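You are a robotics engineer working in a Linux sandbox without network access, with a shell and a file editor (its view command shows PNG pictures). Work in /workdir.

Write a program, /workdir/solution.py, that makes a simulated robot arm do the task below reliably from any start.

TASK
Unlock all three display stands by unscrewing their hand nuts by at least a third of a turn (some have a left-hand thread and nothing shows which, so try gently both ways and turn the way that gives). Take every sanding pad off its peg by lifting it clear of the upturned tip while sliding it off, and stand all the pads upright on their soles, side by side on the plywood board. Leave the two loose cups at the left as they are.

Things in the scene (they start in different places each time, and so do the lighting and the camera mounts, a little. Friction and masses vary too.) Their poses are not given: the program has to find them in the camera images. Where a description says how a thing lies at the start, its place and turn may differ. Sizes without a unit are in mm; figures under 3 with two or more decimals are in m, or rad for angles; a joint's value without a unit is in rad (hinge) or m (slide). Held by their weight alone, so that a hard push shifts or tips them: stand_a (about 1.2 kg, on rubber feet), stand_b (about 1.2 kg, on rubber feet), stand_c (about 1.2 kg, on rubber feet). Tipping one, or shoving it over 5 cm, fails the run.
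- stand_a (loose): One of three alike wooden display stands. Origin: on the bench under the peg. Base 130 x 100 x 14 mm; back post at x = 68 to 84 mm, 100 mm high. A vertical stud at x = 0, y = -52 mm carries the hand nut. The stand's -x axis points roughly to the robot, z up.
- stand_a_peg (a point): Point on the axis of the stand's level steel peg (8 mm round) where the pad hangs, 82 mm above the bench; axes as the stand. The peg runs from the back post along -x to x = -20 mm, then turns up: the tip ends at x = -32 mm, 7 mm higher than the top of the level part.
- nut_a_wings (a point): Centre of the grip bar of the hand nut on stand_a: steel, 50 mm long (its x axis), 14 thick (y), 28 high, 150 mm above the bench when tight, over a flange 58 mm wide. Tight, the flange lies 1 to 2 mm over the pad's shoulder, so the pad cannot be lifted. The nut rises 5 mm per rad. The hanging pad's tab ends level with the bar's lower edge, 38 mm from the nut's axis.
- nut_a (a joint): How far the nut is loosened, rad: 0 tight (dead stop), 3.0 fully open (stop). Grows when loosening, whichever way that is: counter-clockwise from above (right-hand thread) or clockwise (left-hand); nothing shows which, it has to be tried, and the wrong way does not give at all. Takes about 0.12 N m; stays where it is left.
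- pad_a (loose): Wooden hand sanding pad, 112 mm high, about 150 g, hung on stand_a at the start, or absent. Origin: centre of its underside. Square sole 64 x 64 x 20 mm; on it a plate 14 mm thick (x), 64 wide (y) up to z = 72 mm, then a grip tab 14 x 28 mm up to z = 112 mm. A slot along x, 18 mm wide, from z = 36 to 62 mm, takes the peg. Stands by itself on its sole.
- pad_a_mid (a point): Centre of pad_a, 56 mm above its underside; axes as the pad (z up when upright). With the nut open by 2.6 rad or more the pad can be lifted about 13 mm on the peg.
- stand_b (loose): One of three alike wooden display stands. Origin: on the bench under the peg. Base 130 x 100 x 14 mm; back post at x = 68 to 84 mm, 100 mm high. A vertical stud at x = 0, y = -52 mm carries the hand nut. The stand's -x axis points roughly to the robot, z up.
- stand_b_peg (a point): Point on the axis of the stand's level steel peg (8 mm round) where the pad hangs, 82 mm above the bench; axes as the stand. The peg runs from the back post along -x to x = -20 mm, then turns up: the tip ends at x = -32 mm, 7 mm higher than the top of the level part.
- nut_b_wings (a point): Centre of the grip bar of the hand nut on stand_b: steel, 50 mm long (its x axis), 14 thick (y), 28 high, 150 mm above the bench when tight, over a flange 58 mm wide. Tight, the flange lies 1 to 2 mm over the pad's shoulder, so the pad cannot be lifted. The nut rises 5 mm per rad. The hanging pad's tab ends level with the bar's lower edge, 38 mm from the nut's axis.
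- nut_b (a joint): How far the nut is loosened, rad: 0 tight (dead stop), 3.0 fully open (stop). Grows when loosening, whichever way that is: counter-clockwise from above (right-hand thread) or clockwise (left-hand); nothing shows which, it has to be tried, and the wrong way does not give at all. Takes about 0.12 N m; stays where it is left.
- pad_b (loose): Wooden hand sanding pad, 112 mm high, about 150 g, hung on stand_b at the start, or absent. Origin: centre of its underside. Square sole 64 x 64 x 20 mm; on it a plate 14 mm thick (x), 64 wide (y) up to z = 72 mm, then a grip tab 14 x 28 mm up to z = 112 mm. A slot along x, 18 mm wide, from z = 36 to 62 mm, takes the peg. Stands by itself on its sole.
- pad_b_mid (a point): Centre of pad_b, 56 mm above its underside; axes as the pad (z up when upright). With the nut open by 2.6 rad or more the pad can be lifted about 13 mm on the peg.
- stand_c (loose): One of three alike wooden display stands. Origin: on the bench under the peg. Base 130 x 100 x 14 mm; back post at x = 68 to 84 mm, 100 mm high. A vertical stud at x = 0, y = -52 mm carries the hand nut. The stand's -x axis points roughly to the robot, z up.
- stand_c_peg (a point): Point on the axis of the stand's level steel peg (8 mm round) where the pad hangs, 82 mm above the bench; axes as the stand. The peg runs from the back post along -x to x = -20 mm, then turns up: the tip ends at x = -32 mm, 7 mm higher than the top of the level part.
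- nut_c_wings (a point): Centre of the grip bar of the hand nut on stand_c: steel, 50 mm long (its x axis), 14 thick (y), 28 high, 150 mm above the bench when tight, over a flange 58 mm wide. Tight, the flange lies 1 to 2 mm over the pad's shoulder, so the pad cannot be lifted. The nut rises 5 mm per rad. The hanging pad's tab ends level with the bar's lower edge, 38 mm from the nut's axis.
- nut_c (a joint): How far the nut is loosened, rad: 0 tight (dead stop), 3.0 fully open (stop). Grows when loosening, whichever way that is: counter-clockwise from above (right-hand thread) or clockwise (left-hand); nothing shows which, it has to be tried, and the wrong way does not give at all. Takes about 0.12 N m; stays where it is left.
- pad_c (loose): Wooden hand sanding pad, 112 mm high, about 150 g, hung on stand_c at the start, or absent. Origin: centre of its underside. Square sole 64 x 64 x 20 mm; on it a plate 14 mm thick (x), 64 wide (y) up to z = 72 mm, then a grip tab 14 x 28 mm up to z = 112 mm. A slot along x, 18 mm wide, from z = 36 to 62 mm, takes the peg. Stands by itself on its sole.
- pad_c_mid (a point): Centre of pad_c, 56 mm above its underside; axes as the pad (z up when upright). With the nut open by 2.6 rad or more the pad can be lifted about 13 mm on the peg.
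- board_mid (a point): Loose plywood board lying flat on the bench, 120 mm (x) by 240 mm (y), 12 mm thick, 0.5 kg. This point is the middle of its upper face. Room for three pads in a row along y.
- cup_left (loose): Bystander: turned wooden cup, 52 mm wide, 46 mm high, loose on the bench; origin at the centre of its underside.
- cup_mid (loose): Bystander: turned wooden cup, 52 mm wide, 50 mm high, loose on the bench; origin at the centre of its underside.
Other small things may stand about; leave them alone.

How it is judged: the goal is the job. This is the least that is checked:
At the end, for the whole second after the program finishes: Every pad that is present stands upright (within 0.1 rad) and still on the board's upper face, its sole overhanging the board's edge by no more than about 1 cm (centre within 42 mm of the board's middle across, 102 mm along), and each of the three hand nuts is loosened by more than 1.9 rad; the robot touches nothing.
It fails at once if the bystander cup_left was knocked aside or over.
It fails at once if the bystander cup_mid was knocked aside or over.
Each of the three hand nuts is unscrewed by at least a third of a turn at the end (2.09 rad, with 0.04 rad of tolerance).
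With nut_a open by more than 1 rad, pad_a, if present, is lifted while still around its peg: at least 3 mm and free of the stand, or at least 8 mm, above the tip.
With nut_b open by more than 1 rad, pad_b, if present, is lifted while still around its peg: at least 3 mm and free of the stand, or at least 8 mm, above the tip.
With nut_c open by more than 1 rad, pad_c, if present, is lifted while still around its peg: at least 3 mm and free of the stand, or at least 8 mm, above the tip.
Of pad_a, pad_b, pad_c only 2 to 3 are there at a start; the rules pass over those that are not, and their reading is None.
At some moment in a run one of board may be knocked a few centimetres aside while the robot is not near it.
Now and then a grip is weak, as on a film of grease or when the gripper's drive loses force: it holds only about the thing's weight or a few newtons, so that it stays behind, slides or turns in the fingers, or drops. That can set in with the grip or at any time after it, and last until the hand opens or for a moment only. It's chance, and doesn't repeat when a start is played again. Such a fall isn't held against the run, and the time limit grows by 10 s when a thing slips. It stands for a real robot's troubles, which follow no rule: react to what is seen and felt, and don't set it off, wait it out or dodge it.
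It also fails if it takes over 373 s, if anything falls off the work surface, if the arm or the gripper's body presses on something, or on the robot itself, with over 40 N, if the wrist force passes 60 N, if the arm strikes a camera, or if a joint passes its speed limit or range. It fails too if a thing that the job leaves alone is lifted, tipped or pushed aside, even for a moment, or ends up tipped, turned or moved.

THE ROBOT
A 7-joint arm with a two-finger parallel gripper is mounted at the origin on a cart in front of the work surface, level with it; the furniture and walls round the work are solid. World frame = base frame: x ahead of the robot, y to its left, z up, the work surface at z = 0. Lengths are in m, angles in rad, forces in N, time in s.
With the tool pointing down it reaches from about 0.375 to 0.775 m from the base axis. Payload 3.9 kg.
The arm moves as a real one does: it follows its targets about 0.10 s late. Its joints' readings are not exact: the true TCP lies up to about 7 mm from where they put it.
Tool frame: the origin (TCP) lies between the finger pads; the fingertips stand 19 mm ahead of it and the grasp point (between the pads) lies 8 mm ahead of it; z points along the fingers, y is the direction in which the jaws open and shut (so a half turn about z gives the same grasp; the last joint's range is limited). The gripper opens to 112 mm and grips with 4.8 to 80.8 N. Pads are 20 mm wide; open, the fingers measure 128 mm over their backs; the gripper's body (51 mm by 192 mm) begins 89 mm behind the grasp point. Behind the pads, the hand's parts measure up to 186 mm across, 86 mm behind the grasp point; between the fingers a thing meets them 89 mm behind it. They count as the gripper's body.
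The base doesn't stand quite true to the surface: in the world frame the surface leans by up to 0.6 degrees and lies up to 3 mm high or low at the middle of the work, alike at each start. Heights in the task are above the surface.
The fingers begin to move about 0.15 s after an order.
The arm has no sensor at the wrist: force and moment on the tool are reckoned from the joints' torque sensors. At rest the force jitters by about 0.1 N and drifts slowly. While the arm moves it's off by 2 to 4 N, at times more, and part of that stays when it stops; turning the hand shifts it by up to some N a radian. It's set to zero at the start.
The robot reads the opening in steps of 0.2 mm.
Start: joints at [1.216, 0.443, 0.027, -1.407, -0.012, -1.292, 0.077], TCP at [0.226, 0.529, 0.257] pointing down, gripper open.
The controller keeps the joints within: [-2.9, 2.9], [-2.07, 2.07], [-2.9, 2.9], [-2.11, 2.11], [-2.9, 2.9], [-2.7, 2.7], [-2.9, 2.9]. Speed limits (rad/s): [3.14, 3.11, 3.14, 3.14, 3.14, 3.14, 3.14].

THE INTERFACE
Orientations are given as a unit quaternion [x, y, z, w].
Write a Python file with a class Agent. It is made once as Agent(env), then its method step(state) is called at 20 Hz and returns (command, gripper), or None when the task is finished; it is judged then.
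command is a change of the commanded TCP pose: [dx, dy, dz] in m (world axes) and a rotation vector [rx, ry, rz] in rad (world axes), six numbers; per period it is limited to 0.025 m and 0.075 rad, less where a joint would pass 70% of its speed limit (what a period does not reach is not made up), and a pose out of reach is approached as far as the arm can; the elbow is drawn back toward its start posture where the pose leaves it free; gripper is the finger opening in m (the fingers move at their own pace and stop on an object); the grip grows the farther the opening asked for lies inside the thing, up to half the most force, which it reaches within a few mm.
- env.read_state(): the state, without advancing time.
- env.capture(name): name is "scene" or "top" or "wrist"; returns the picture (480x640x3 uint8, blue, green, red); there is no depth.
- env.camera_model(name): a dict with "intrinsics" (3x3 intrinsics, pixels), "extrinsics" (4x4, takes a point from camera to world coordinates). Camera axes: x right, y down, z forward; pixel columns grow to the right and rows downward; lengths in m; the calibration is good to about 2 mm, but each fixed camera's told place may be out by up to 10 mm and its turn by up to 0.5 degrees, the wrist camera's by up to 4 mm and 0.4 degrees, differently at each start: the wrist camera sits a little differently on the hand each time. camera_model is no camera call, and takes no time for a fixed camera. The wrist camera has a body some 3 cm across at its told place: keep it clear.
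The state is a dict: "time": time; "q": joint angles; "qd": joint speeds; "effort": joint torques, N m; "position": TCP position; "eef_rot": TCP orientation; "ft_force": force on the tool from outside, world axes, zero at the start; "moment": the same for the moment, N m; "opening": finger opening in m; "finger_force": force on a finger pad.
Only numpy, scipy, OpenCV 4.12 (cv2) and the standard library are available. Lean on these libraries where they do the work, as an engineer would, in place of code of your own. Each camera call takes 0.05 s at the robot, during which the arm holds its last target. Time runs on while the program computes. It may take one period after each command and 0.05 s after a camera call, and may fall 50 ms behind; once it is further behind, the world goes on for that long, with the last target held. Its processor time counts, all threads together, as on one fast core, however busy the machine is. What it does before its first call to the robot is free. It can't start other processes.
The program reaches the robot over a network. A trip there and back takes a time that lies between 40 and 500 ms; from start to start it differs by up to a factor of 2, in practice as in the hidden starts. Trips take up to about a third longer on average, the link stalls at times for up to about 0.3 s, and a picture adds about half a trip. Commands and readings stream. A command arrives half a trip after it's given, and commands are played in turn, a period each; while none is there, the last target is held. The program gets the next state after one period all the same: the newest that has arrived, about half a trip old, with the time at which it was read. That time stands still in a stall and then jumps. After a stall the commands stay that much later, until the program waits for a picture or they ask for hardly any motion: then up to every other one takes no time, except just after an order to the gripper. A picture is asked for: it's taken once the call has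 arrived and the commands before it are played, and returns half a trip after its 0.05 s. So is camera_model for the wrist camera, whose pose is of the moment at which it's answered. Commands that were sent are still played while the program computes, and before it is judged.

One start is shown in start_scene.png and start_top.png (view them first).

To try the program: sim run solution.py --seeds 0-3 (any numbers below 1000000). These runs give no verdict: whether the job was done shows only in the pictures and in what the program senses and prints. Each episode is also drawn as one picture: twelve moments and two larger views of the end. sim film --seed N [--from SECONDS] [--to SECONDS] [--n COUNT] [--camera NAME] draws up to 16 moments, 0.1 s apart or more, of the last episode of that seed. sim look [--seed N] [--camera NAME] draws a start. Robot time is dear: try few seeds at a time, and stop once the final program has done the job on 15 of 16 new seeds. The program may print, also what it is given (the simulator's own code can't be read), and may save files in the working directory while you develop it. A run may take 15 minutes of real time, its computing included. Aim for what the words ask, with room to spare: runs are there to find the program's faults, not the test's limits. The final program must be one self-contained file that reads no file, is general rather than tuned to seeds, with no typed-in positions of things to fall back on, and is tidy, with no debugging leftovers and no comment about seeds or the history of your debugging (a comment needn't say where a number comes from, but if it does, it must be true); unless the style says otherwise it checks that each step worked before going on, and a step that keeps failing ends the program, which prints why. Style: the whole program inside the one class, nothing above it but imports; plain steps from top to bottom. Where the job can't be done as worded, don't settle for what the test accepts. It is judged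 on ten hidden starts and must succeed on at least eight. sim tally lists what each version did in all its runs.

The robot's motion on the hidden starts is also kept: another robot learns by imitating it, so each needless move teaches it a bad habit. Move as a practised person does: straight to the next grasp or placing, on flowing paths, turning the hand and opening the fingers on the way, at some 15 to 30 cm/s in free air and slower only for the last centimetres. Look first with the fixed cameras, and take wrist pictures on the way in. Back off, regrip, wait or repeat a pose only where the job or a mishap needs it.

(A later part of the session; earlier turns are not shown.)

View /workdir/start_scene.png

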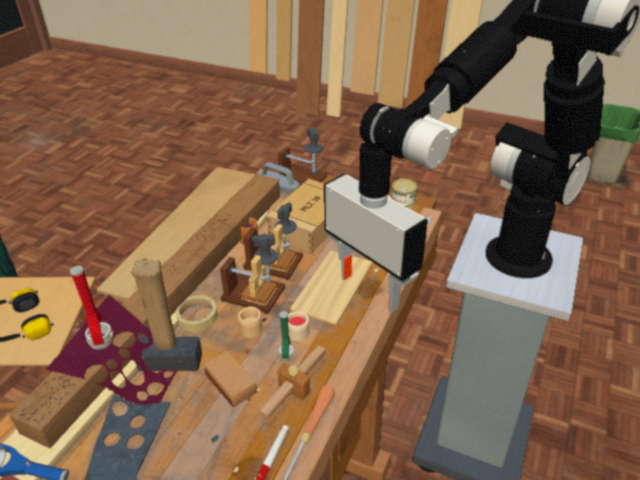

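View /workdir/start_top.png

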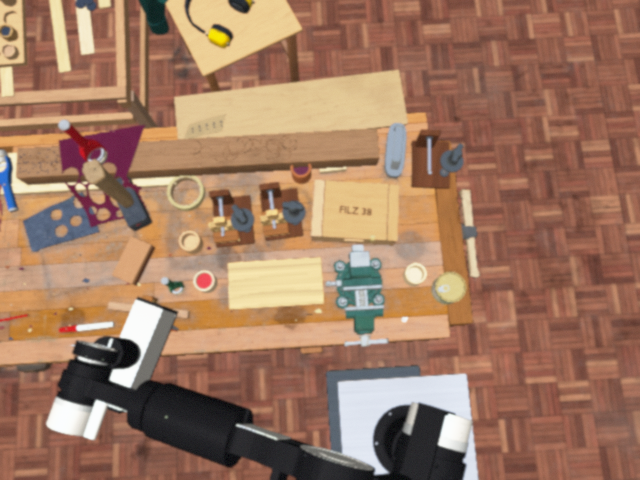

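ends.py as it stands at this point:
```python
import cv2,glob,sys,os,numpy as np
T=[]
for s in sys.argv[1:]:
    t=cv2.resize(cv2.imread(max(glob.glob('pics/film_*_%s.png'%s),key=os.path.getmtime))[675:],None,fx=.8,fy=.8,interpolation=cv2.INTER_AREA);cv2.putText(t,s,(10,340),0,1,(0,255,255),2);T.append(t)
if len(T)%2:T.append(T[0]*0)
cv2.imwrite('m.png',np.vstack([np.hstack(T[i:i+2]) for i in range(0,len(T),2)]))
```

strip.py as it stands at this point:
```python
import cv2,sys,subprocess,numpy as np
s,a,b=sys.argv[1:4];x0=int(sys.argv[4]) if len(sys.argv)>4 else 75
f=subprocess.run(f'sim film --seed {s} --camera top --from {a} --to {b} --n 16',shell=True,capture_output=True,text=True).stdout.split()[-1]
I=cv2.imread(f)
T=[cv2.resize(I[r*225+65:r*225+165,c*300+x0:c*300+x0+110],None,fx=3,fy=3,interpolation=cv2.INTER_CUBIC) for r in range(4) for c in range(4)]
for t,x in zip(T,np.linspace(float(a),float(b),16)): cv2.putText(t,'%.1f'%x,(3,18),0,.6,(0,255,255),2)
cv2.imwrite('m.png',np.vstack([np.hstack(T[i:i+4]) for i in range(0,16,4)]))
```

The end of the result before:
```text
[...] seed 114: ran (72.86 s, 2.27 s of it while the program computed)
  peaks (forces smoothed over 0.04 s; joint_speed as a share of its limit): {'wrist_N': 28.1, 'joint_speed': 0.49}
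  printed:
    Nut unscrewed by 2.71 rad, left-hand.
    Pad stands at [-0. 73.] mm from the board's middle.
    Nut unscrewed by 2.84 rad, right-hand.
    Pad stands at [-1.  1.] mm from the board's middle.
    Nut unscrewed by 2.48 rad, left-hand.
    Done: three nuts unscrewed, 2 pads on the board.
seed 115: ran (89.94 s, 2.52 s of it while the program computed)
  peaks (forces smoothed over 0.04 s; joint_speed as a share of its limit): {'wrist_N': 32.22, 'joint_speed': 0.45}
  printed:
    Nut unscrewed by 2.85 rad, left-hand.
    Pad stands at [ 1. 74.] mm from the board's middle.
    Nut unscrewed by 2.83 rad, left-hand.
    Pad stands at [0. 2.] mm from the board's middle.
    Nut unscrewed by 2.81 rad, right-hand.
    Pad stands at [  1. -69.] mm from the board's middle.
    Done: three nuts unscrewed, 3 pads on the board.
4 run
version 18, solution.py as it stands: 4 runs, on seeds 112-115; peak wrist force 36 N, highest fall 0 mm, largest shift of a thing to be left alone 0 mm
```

```bash
cd /workdir && sim run solution.py --seeds 116-119 | grep -v drawn; sim tally | tail -1
```

```text
seed 116: ran (70.63 s, 1.83 s of it while the program computed)
  peaks (forces smoothed over 0.04 s; joint_speed as a share of its limit): {'wrist_N': 32.19, 'joint_speed': 0.42}
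  printed:
    Nut unscrewed by 2.82 rad, right-hand.
    Pad stands at [ 0. 74.] mm from the board's middle.
    Nut unscrewed by 2.82 rad, left-hand.
    Pad stands at [1. 2.] mm from the board's middle.
    Nut unscrewed by 2.43 rad, left-hand.
    Done: three nuts unscrewed, 2 pads on the board.
seed 117: ran (74.29 s, 2.94 s of it while the program computed)
  peaks (forces smoothed over 0.04 s; joint_speed as a share of its limit): {'wrist_N': 31.75, 'joint_speed': 0.42}
  printed:
    Nut unscrewed by 2.85 rad, left-hand.
    Pad stands at [ 1. 73.] mm from the board's middle.
    Nut unscrewed by 2.84 rad, right-hand.
    Pad stands at [-0.  3.] mm from the board's middle.
    Nut unscrewed by 2.46 rad, left-hand.
    Done: three nuts unscrewed, 2 pads on the board.
seed 118: ran (78.08 s, 2.58 s of it while the program computed)
  peaks (forces smoothed over 0.04 s; joint_speed as a share of its limit): {'wrist_N': 37.45, 'joint_speed': 0.51}
  printed:
    Nut unscrewed by 2.49 rad, left-hand.
    Nut unscrewed by 2.82 rad, right-hand.
    Pad stands at [ 1. 73.] mm from the board's middle.
    Nut unscrewed by 2.82 rad, left-hand.
    Pad stands at [-0.  1.] mm from the board's middle.
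    Done: three nuts unscrewed, 2 pads on the board.
seed 119: ran (77.64 s, 2.35 s of it while the program computed)
  peaks (forces smoothed over 0.04 s; joint_speed as a share of its limit): {'wrist_N': 30.7, 'joint_speed': 0.42}
  printed:
    Nut unscrewed by 2.83 rad, right-hand.
    Pad stands at [-0. 73.] mm from the board's middle.
    Nut unscrewed by 2.81 rad, left-hand.
    The pad did not come along; taking a new hold.
    Pad stands at [0. 2.] mm from the board's middle.
    Nut unscrewed by 2.79 rad, left-hand.
    Pad stands at [ -0. -69.] mm from the board's middle.
    Done: three nuts unscrewed, 3 pads on the board.
4 run
version 18, solution.py as it stands: 8 runs, on seeds 112-119; peak wrist force 38 N, highest fall 0 mm, largest shift of a thing to be left alone 0 mm
```

```bash
cd /workdir && sim run solution.py --seeds 120-123 | grep -v drawn; sim tally | tail -1; python3 ends.py 112 113 114 115 116 117 118 119
```

View /workdir/m.png

```text
seed 120: ran (70.74 s, 2.13 s of it while the program computed)
  peaks (forces smoothed over 0.04 s; joint_speed as a share of its limit): {'wrist_N': 26.95, 'joint_speed': 0.52}
  printed:
    Nut unscrewed by 2.83 rad, left-hand.
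    Pad stands at [-1. 74.] mm from the board's middle.
    Nut unscrewed by 2.49 rad, left-hand.
    Nut unscrewed by 2.79 rad, right-hand.
    Pad stands at [1. 1.] mm from the board's middle.
    Done: three nuts unscrewed, 2 pads on the board.
seed 121: ran (89.91 s, 2.67 s of it while the program computed)
  peaks (forces smoothed over 0.04 s; joint_speed as a share of its limit): {'wrist_N': 34.04, 'joint_speed': 0.45}
  printed:
    Nut unscrewed by 2.83 rad, right-hand.
    Pad stands at [ 0. 73.] mm from the board's middle.
    Nut unscrewed by 2.84 rad, left-hand.
    Pad stands at [1. 2.] mm from the board's middle.
    Nut unscrewed by 2.83 rad, left-hand.
    Pad stands at [ -1. -70.] mm from the board's middle.
    Done: three nuts unscrewed, 3 pads on the board.
seed 122: ran (80.02 s, 2.49 s of it while the program computed)
  peaks (forces smoothed over 0.04 s; joint_speed as a share of its limit): {'wrist_N': 38.01, 'joint_speed': 0.42}
  printed:
    Nut unscrewed by 2.85 rad, left-hand.
    Pad stands at [ 0. 75.] mm from the board's middle.
    Nut unscrewed by 2.48 rad, left-hand.
    Nut unscrewed by 2.83 rad, right-hand.
    Pad stands at [0. 2.] mm from the board's middle.
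    Done: three nuts unscrewed, 2 pads on the board.
seed 123: ran (69.67 s, 2.52 s of it while the program computed)
  peaks (forces smoothed over 0.04 s; joint_speed as a share of its limit): {'wrist_N': 33.5, 'joint_speed': 0.45}
  printed:
    Nut unscrewed by 2.83 rad, right-hand.
    Pad stands at [-0. 73.] mm from the board's middle.
    Nut unscrewed by 2.47 rad, left-hand.
    Nut unscrewed by 2.82 rad, left-hand.
    Pad stands at [ 0. -1.] mm from the board's middle.
    Done: three nuts unscrewed, 2 pads on the board.
4 run
version 18, solution.py as it stands: 12 runs, on seeds 112-123; peak wrist force 38 N, highest fall 0 mm, largest shift of a thing to be left alone 0 mm
```

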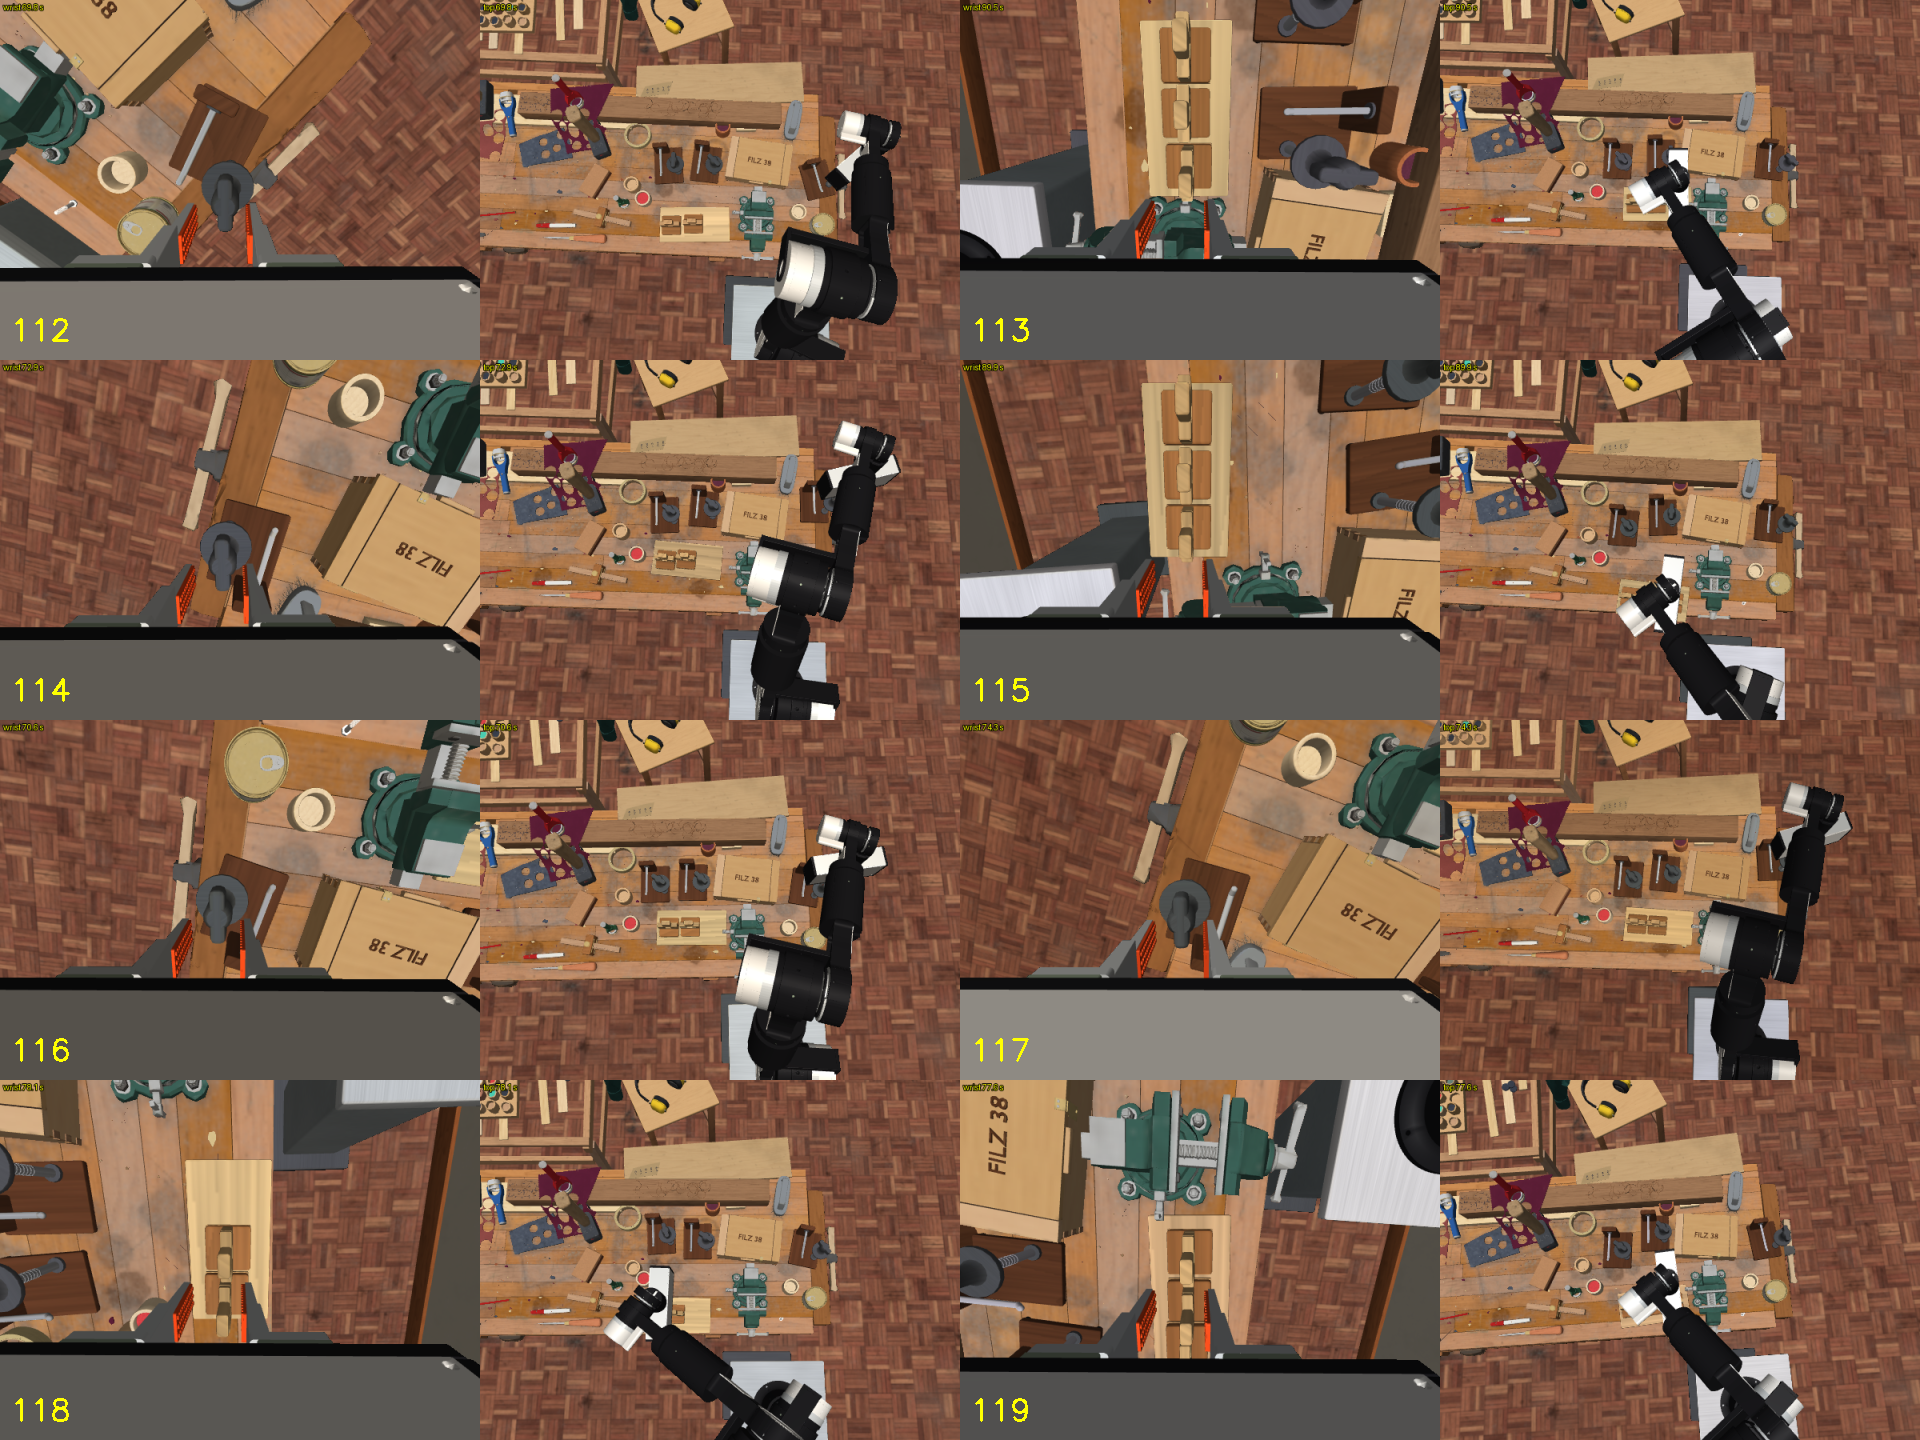

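```bash
cd /workdir && sim run solution.py --seeds 124-127 | grep -v drawn; sim tally | tail -5; python3 ends.py 120 121 122 123 124 125 126 127
```

View /workdir/m.png

```text
seed 124: ran (82.25 s, 2.52 s of it while the program computed)
  peaks (forces smoothed over 0.04 s; joint_speed as a share of its limit): {'wrist_N': 29.94, 'joint_speed': 0.52}
  printed:
    Nut unscrewed by 2.82 rad, left-hand.
    Pad stands at [ 1. 73.] mm from the board's middle.
    Nut unscrewed by 2.83 rad, right-hand.
    Pad stands at [1. 0.] mm from the board's middle.
    Nut unscrewed by 2.70 rad, left-hand.
    Pad stands at [  0. -71.] mm from the board's middle.
    Done: three nuts unscrewed, 3 pads on the board.
seed 125: ran (90.41 s, 2.52 s of it while the program computed)
  peaks (forces smoothed over 0.04 s; joint_speed as a share of its limit): {'wrist_N': 36.7, 'joint_speed': 0.61}
  printed:
    Nut unscrewed by 2.84 rad, left-hand.
    Pad stands at [-1. 73.] mm from the board's middle.
    Nut unscrewed by 2.83 rad, left-hand.
    Pad stands at [0. 5.] mm from the board's middle.
    Nut unscrewed by 2.75 rad, right-hand.
    The pad did not come along; taking a new hold.
    Pad stands at [ -0. -69.] mm from the board's middle.
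    Done: three nuts unscrewed, 3 pads on the board.
seed 126: ran (83.59 s, 2.6 s of it while the program computed)
  peaks (forces smoothed over 0.04 s; joint_speed as a share of its limit): {'wrist_N': 36.47, 'joint_speed': 0.55}
  printed:
    Nut unscrewed by 2.83 rad, left-hand.
    Pad stands at [ 1. 74.] mm from the board's middle.
    Nut unscrewed by 2.84 rad, left-hand.
    Pad stands at [1. 2.] mm from the board's middle.
    Nut unscrewed by 2.79 rad, right-hand.
    Pad stands at [  0. -70.] mm from the board's middle.
    Done: three nuts unscrewed, 3 pads on the board.
seed 127: ran (74.95 s, 2.22 s of it while the program computed)
  peaks (forces smoothed over 0.04 s; joint_speed as a share of its limit): {'wrist_N': 35.02, 'joint_speed': 0.5}
  printed:
    Nut unscrewed by 2.48 rad, left-hand.
    Nut unscrewed by 2.83 rad, right-hand.
    Pad stands at [ 1. 73.] mm from the board's middle.
    Nut unscrewed by 2.78 rad, left-hand.
    Pad stands at [0. 2.] mm from the board's middle.
    Done: three nuts unscrewed, 2 pads on the board.
4 run
version 14, solution.py: 4 runs, on seeds 100-103; peak wrist force 31 N, highest fall 2 mm, largest shift of a thing to be left alone 0 mm
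version 15, solution.py: 9 runs, on seeds 101,104-111; peak wrist force 39 N, highest fall 0 mm, largest shift of a thing to be left alone 19 mm
version 16, dev.py: 1 runs, on seeds 107; peak wrist force 30 N, highest fall 0 mm, largest shift of a thing to be left alone 0 mm
version 17, dev.py: 1 runs, on seeds 107; peak wrist force 30 N, highest fall 0 mm, largest shift of a thing to be left alone 0 mm
version 18, solution.py as it stands: 16 runs, on seeds 112-127; peak wrist force 38 N, highest fall 0 mm, largest shift of a thing to be left alone 0 mm
```

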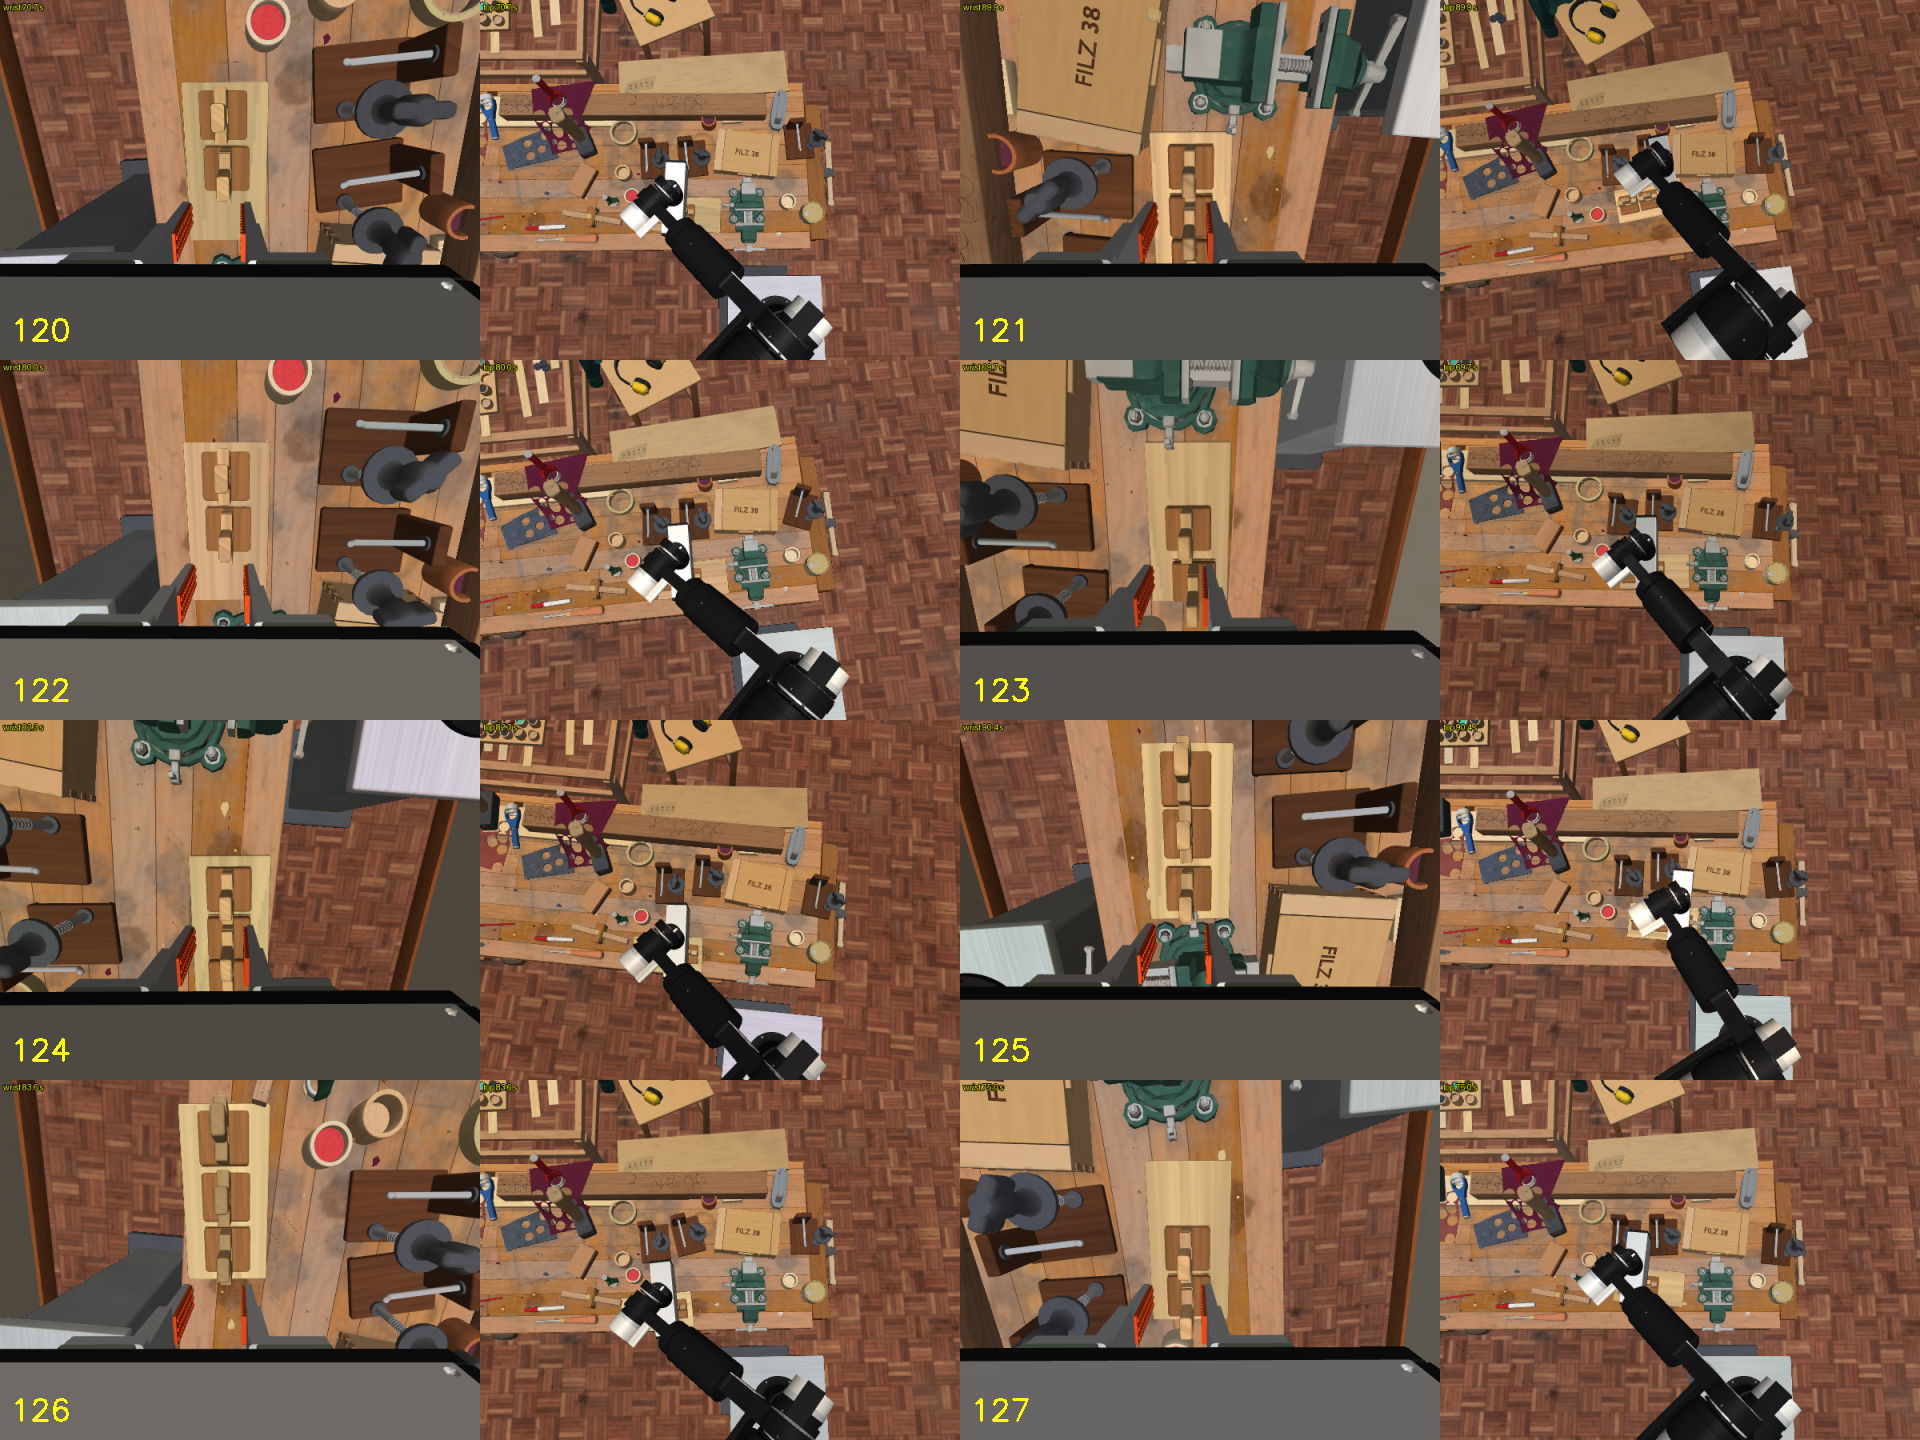

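```bash
cd /workdir && python3 strip.py 123 24 69; cp $(sim film --seed 123 --camera wrist --from 62 --to 69.6 --n 9 | awk '{print $2}') m2.png; python3 -c "
import cv2,glob
I=cv2.imread(glob.glob('pics/film_*_123.png')[0])[675:,:600];cv2.imwrite('m3.png',cv2.resize(I[80:350,150:400],None,fx=4,fy=4,interpolation=cv2.INTER_CUBIC))"
```

View /workdir/m.png

View /workdir/m2.png

View /workdir/m3.png

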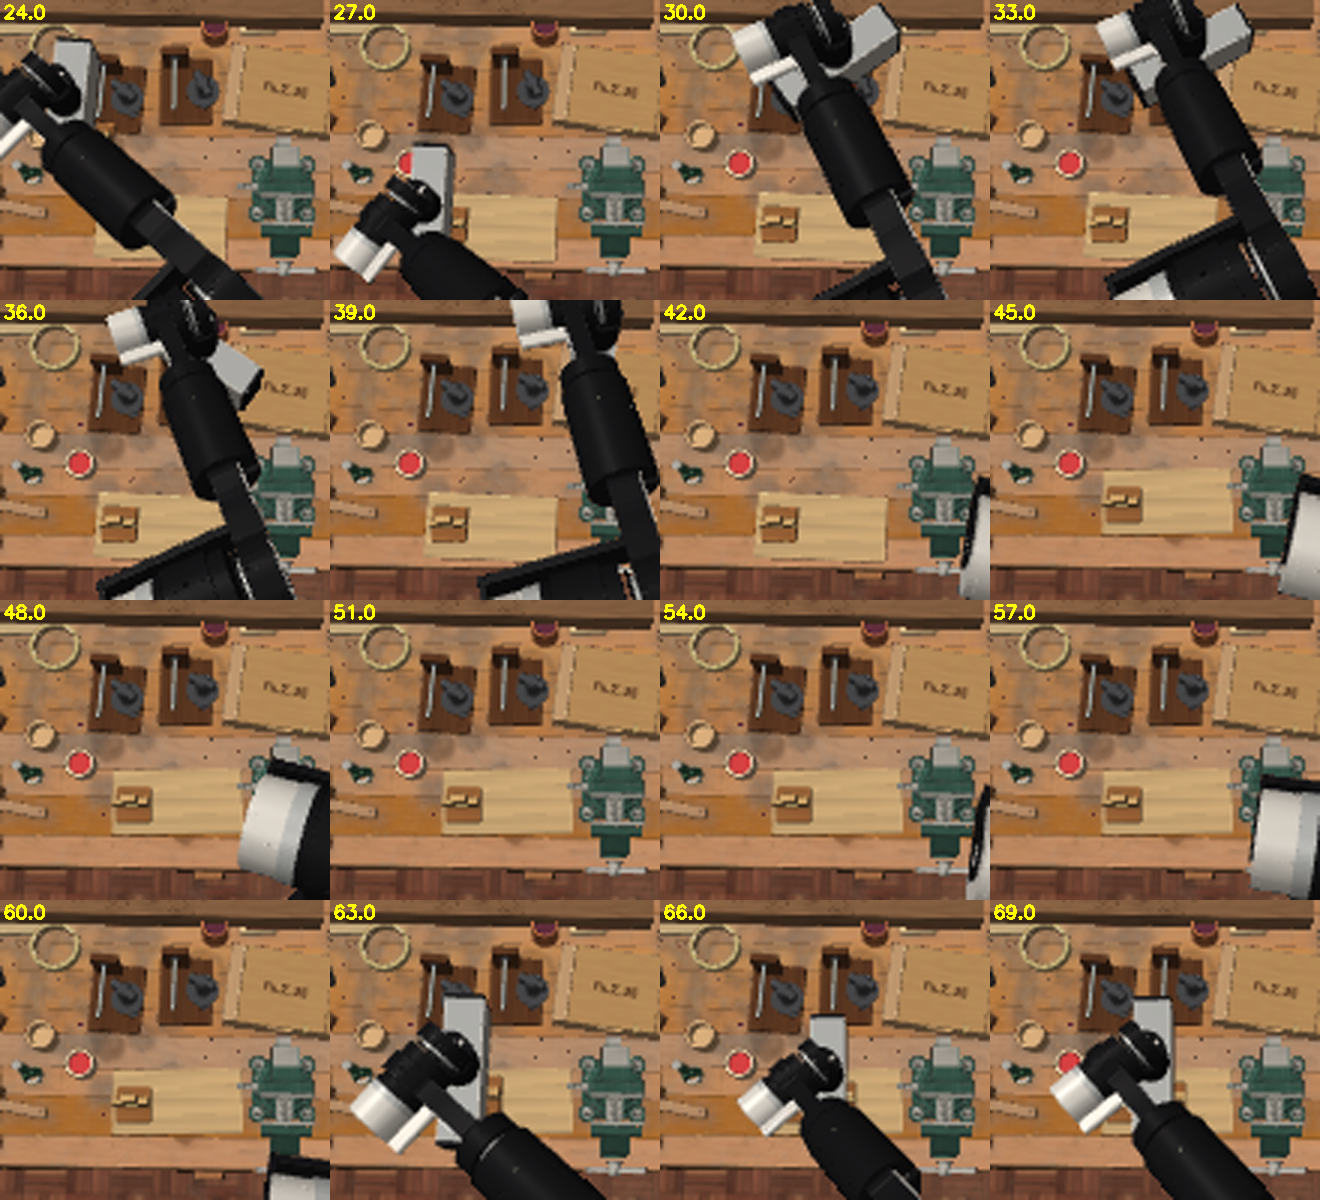

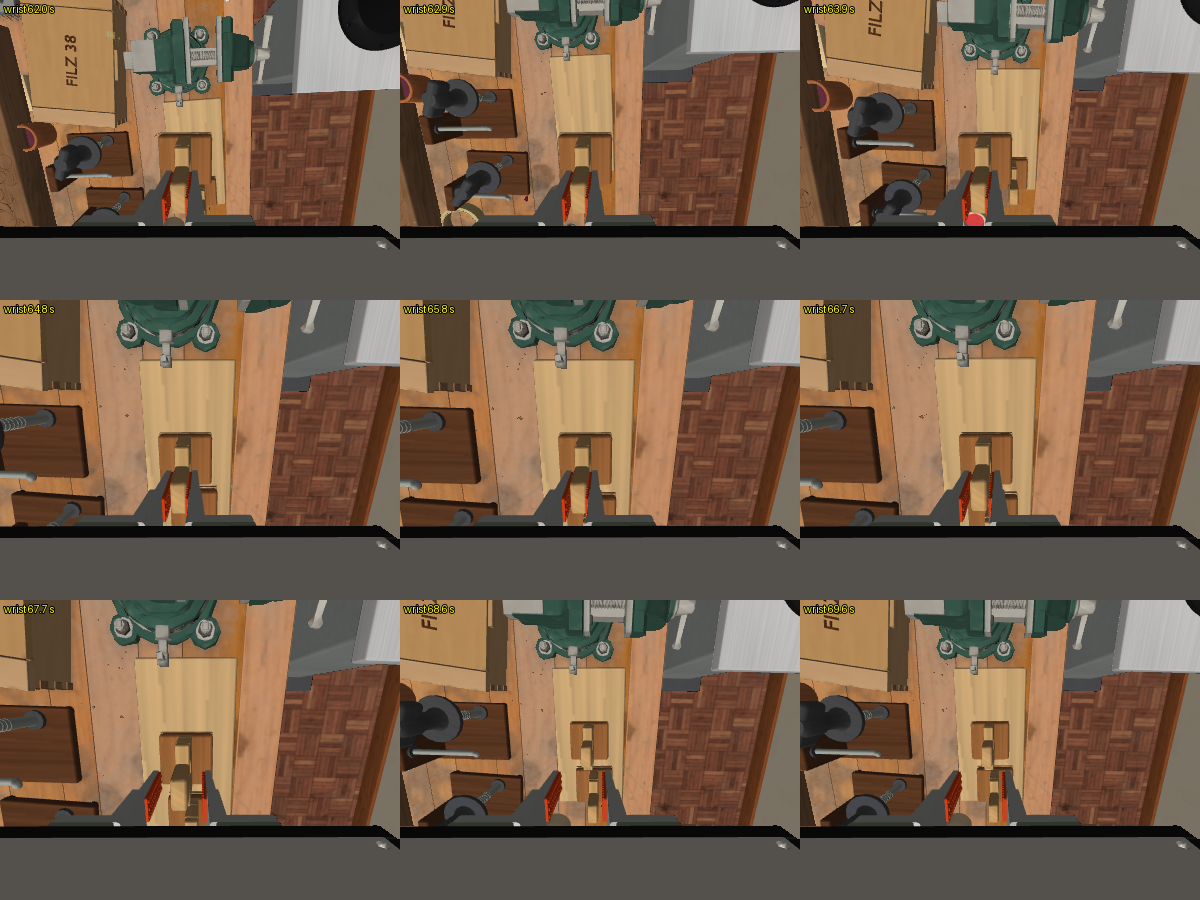

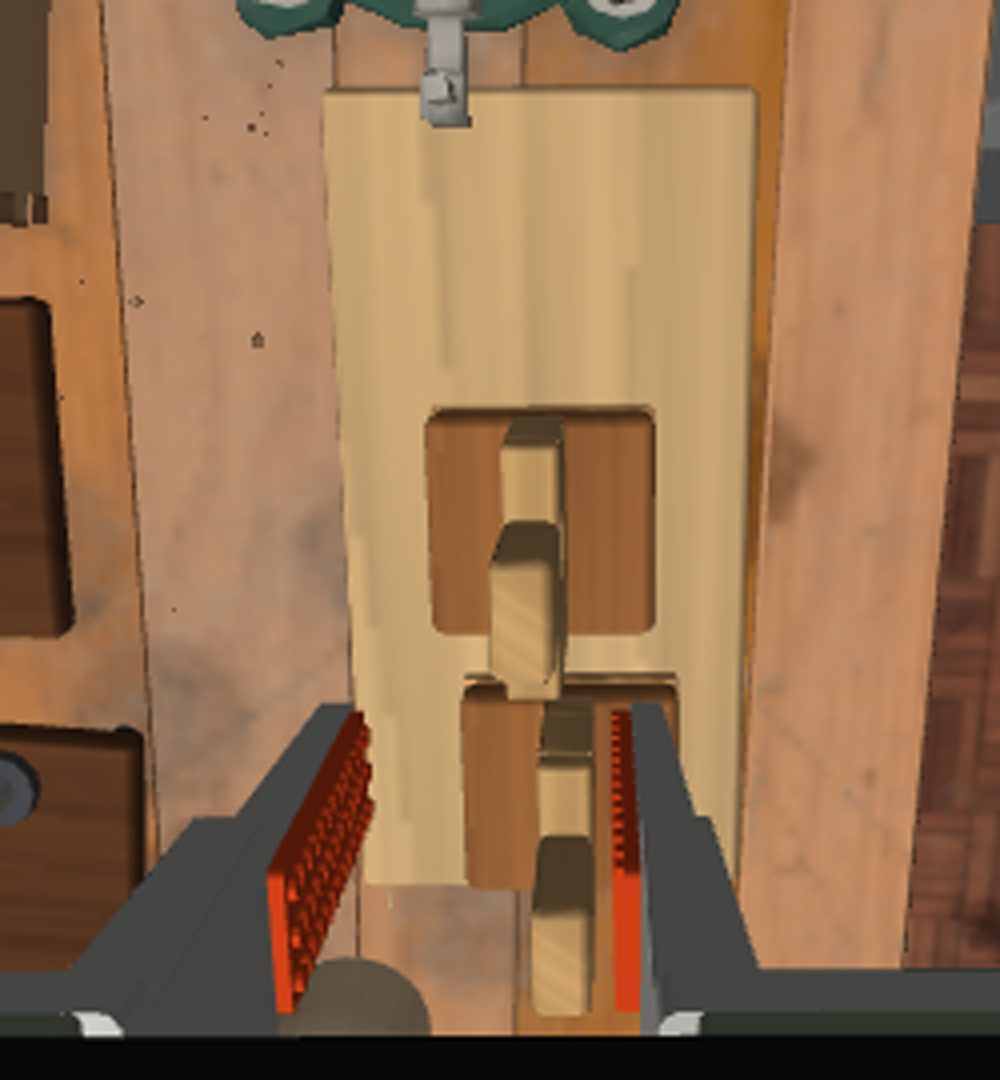

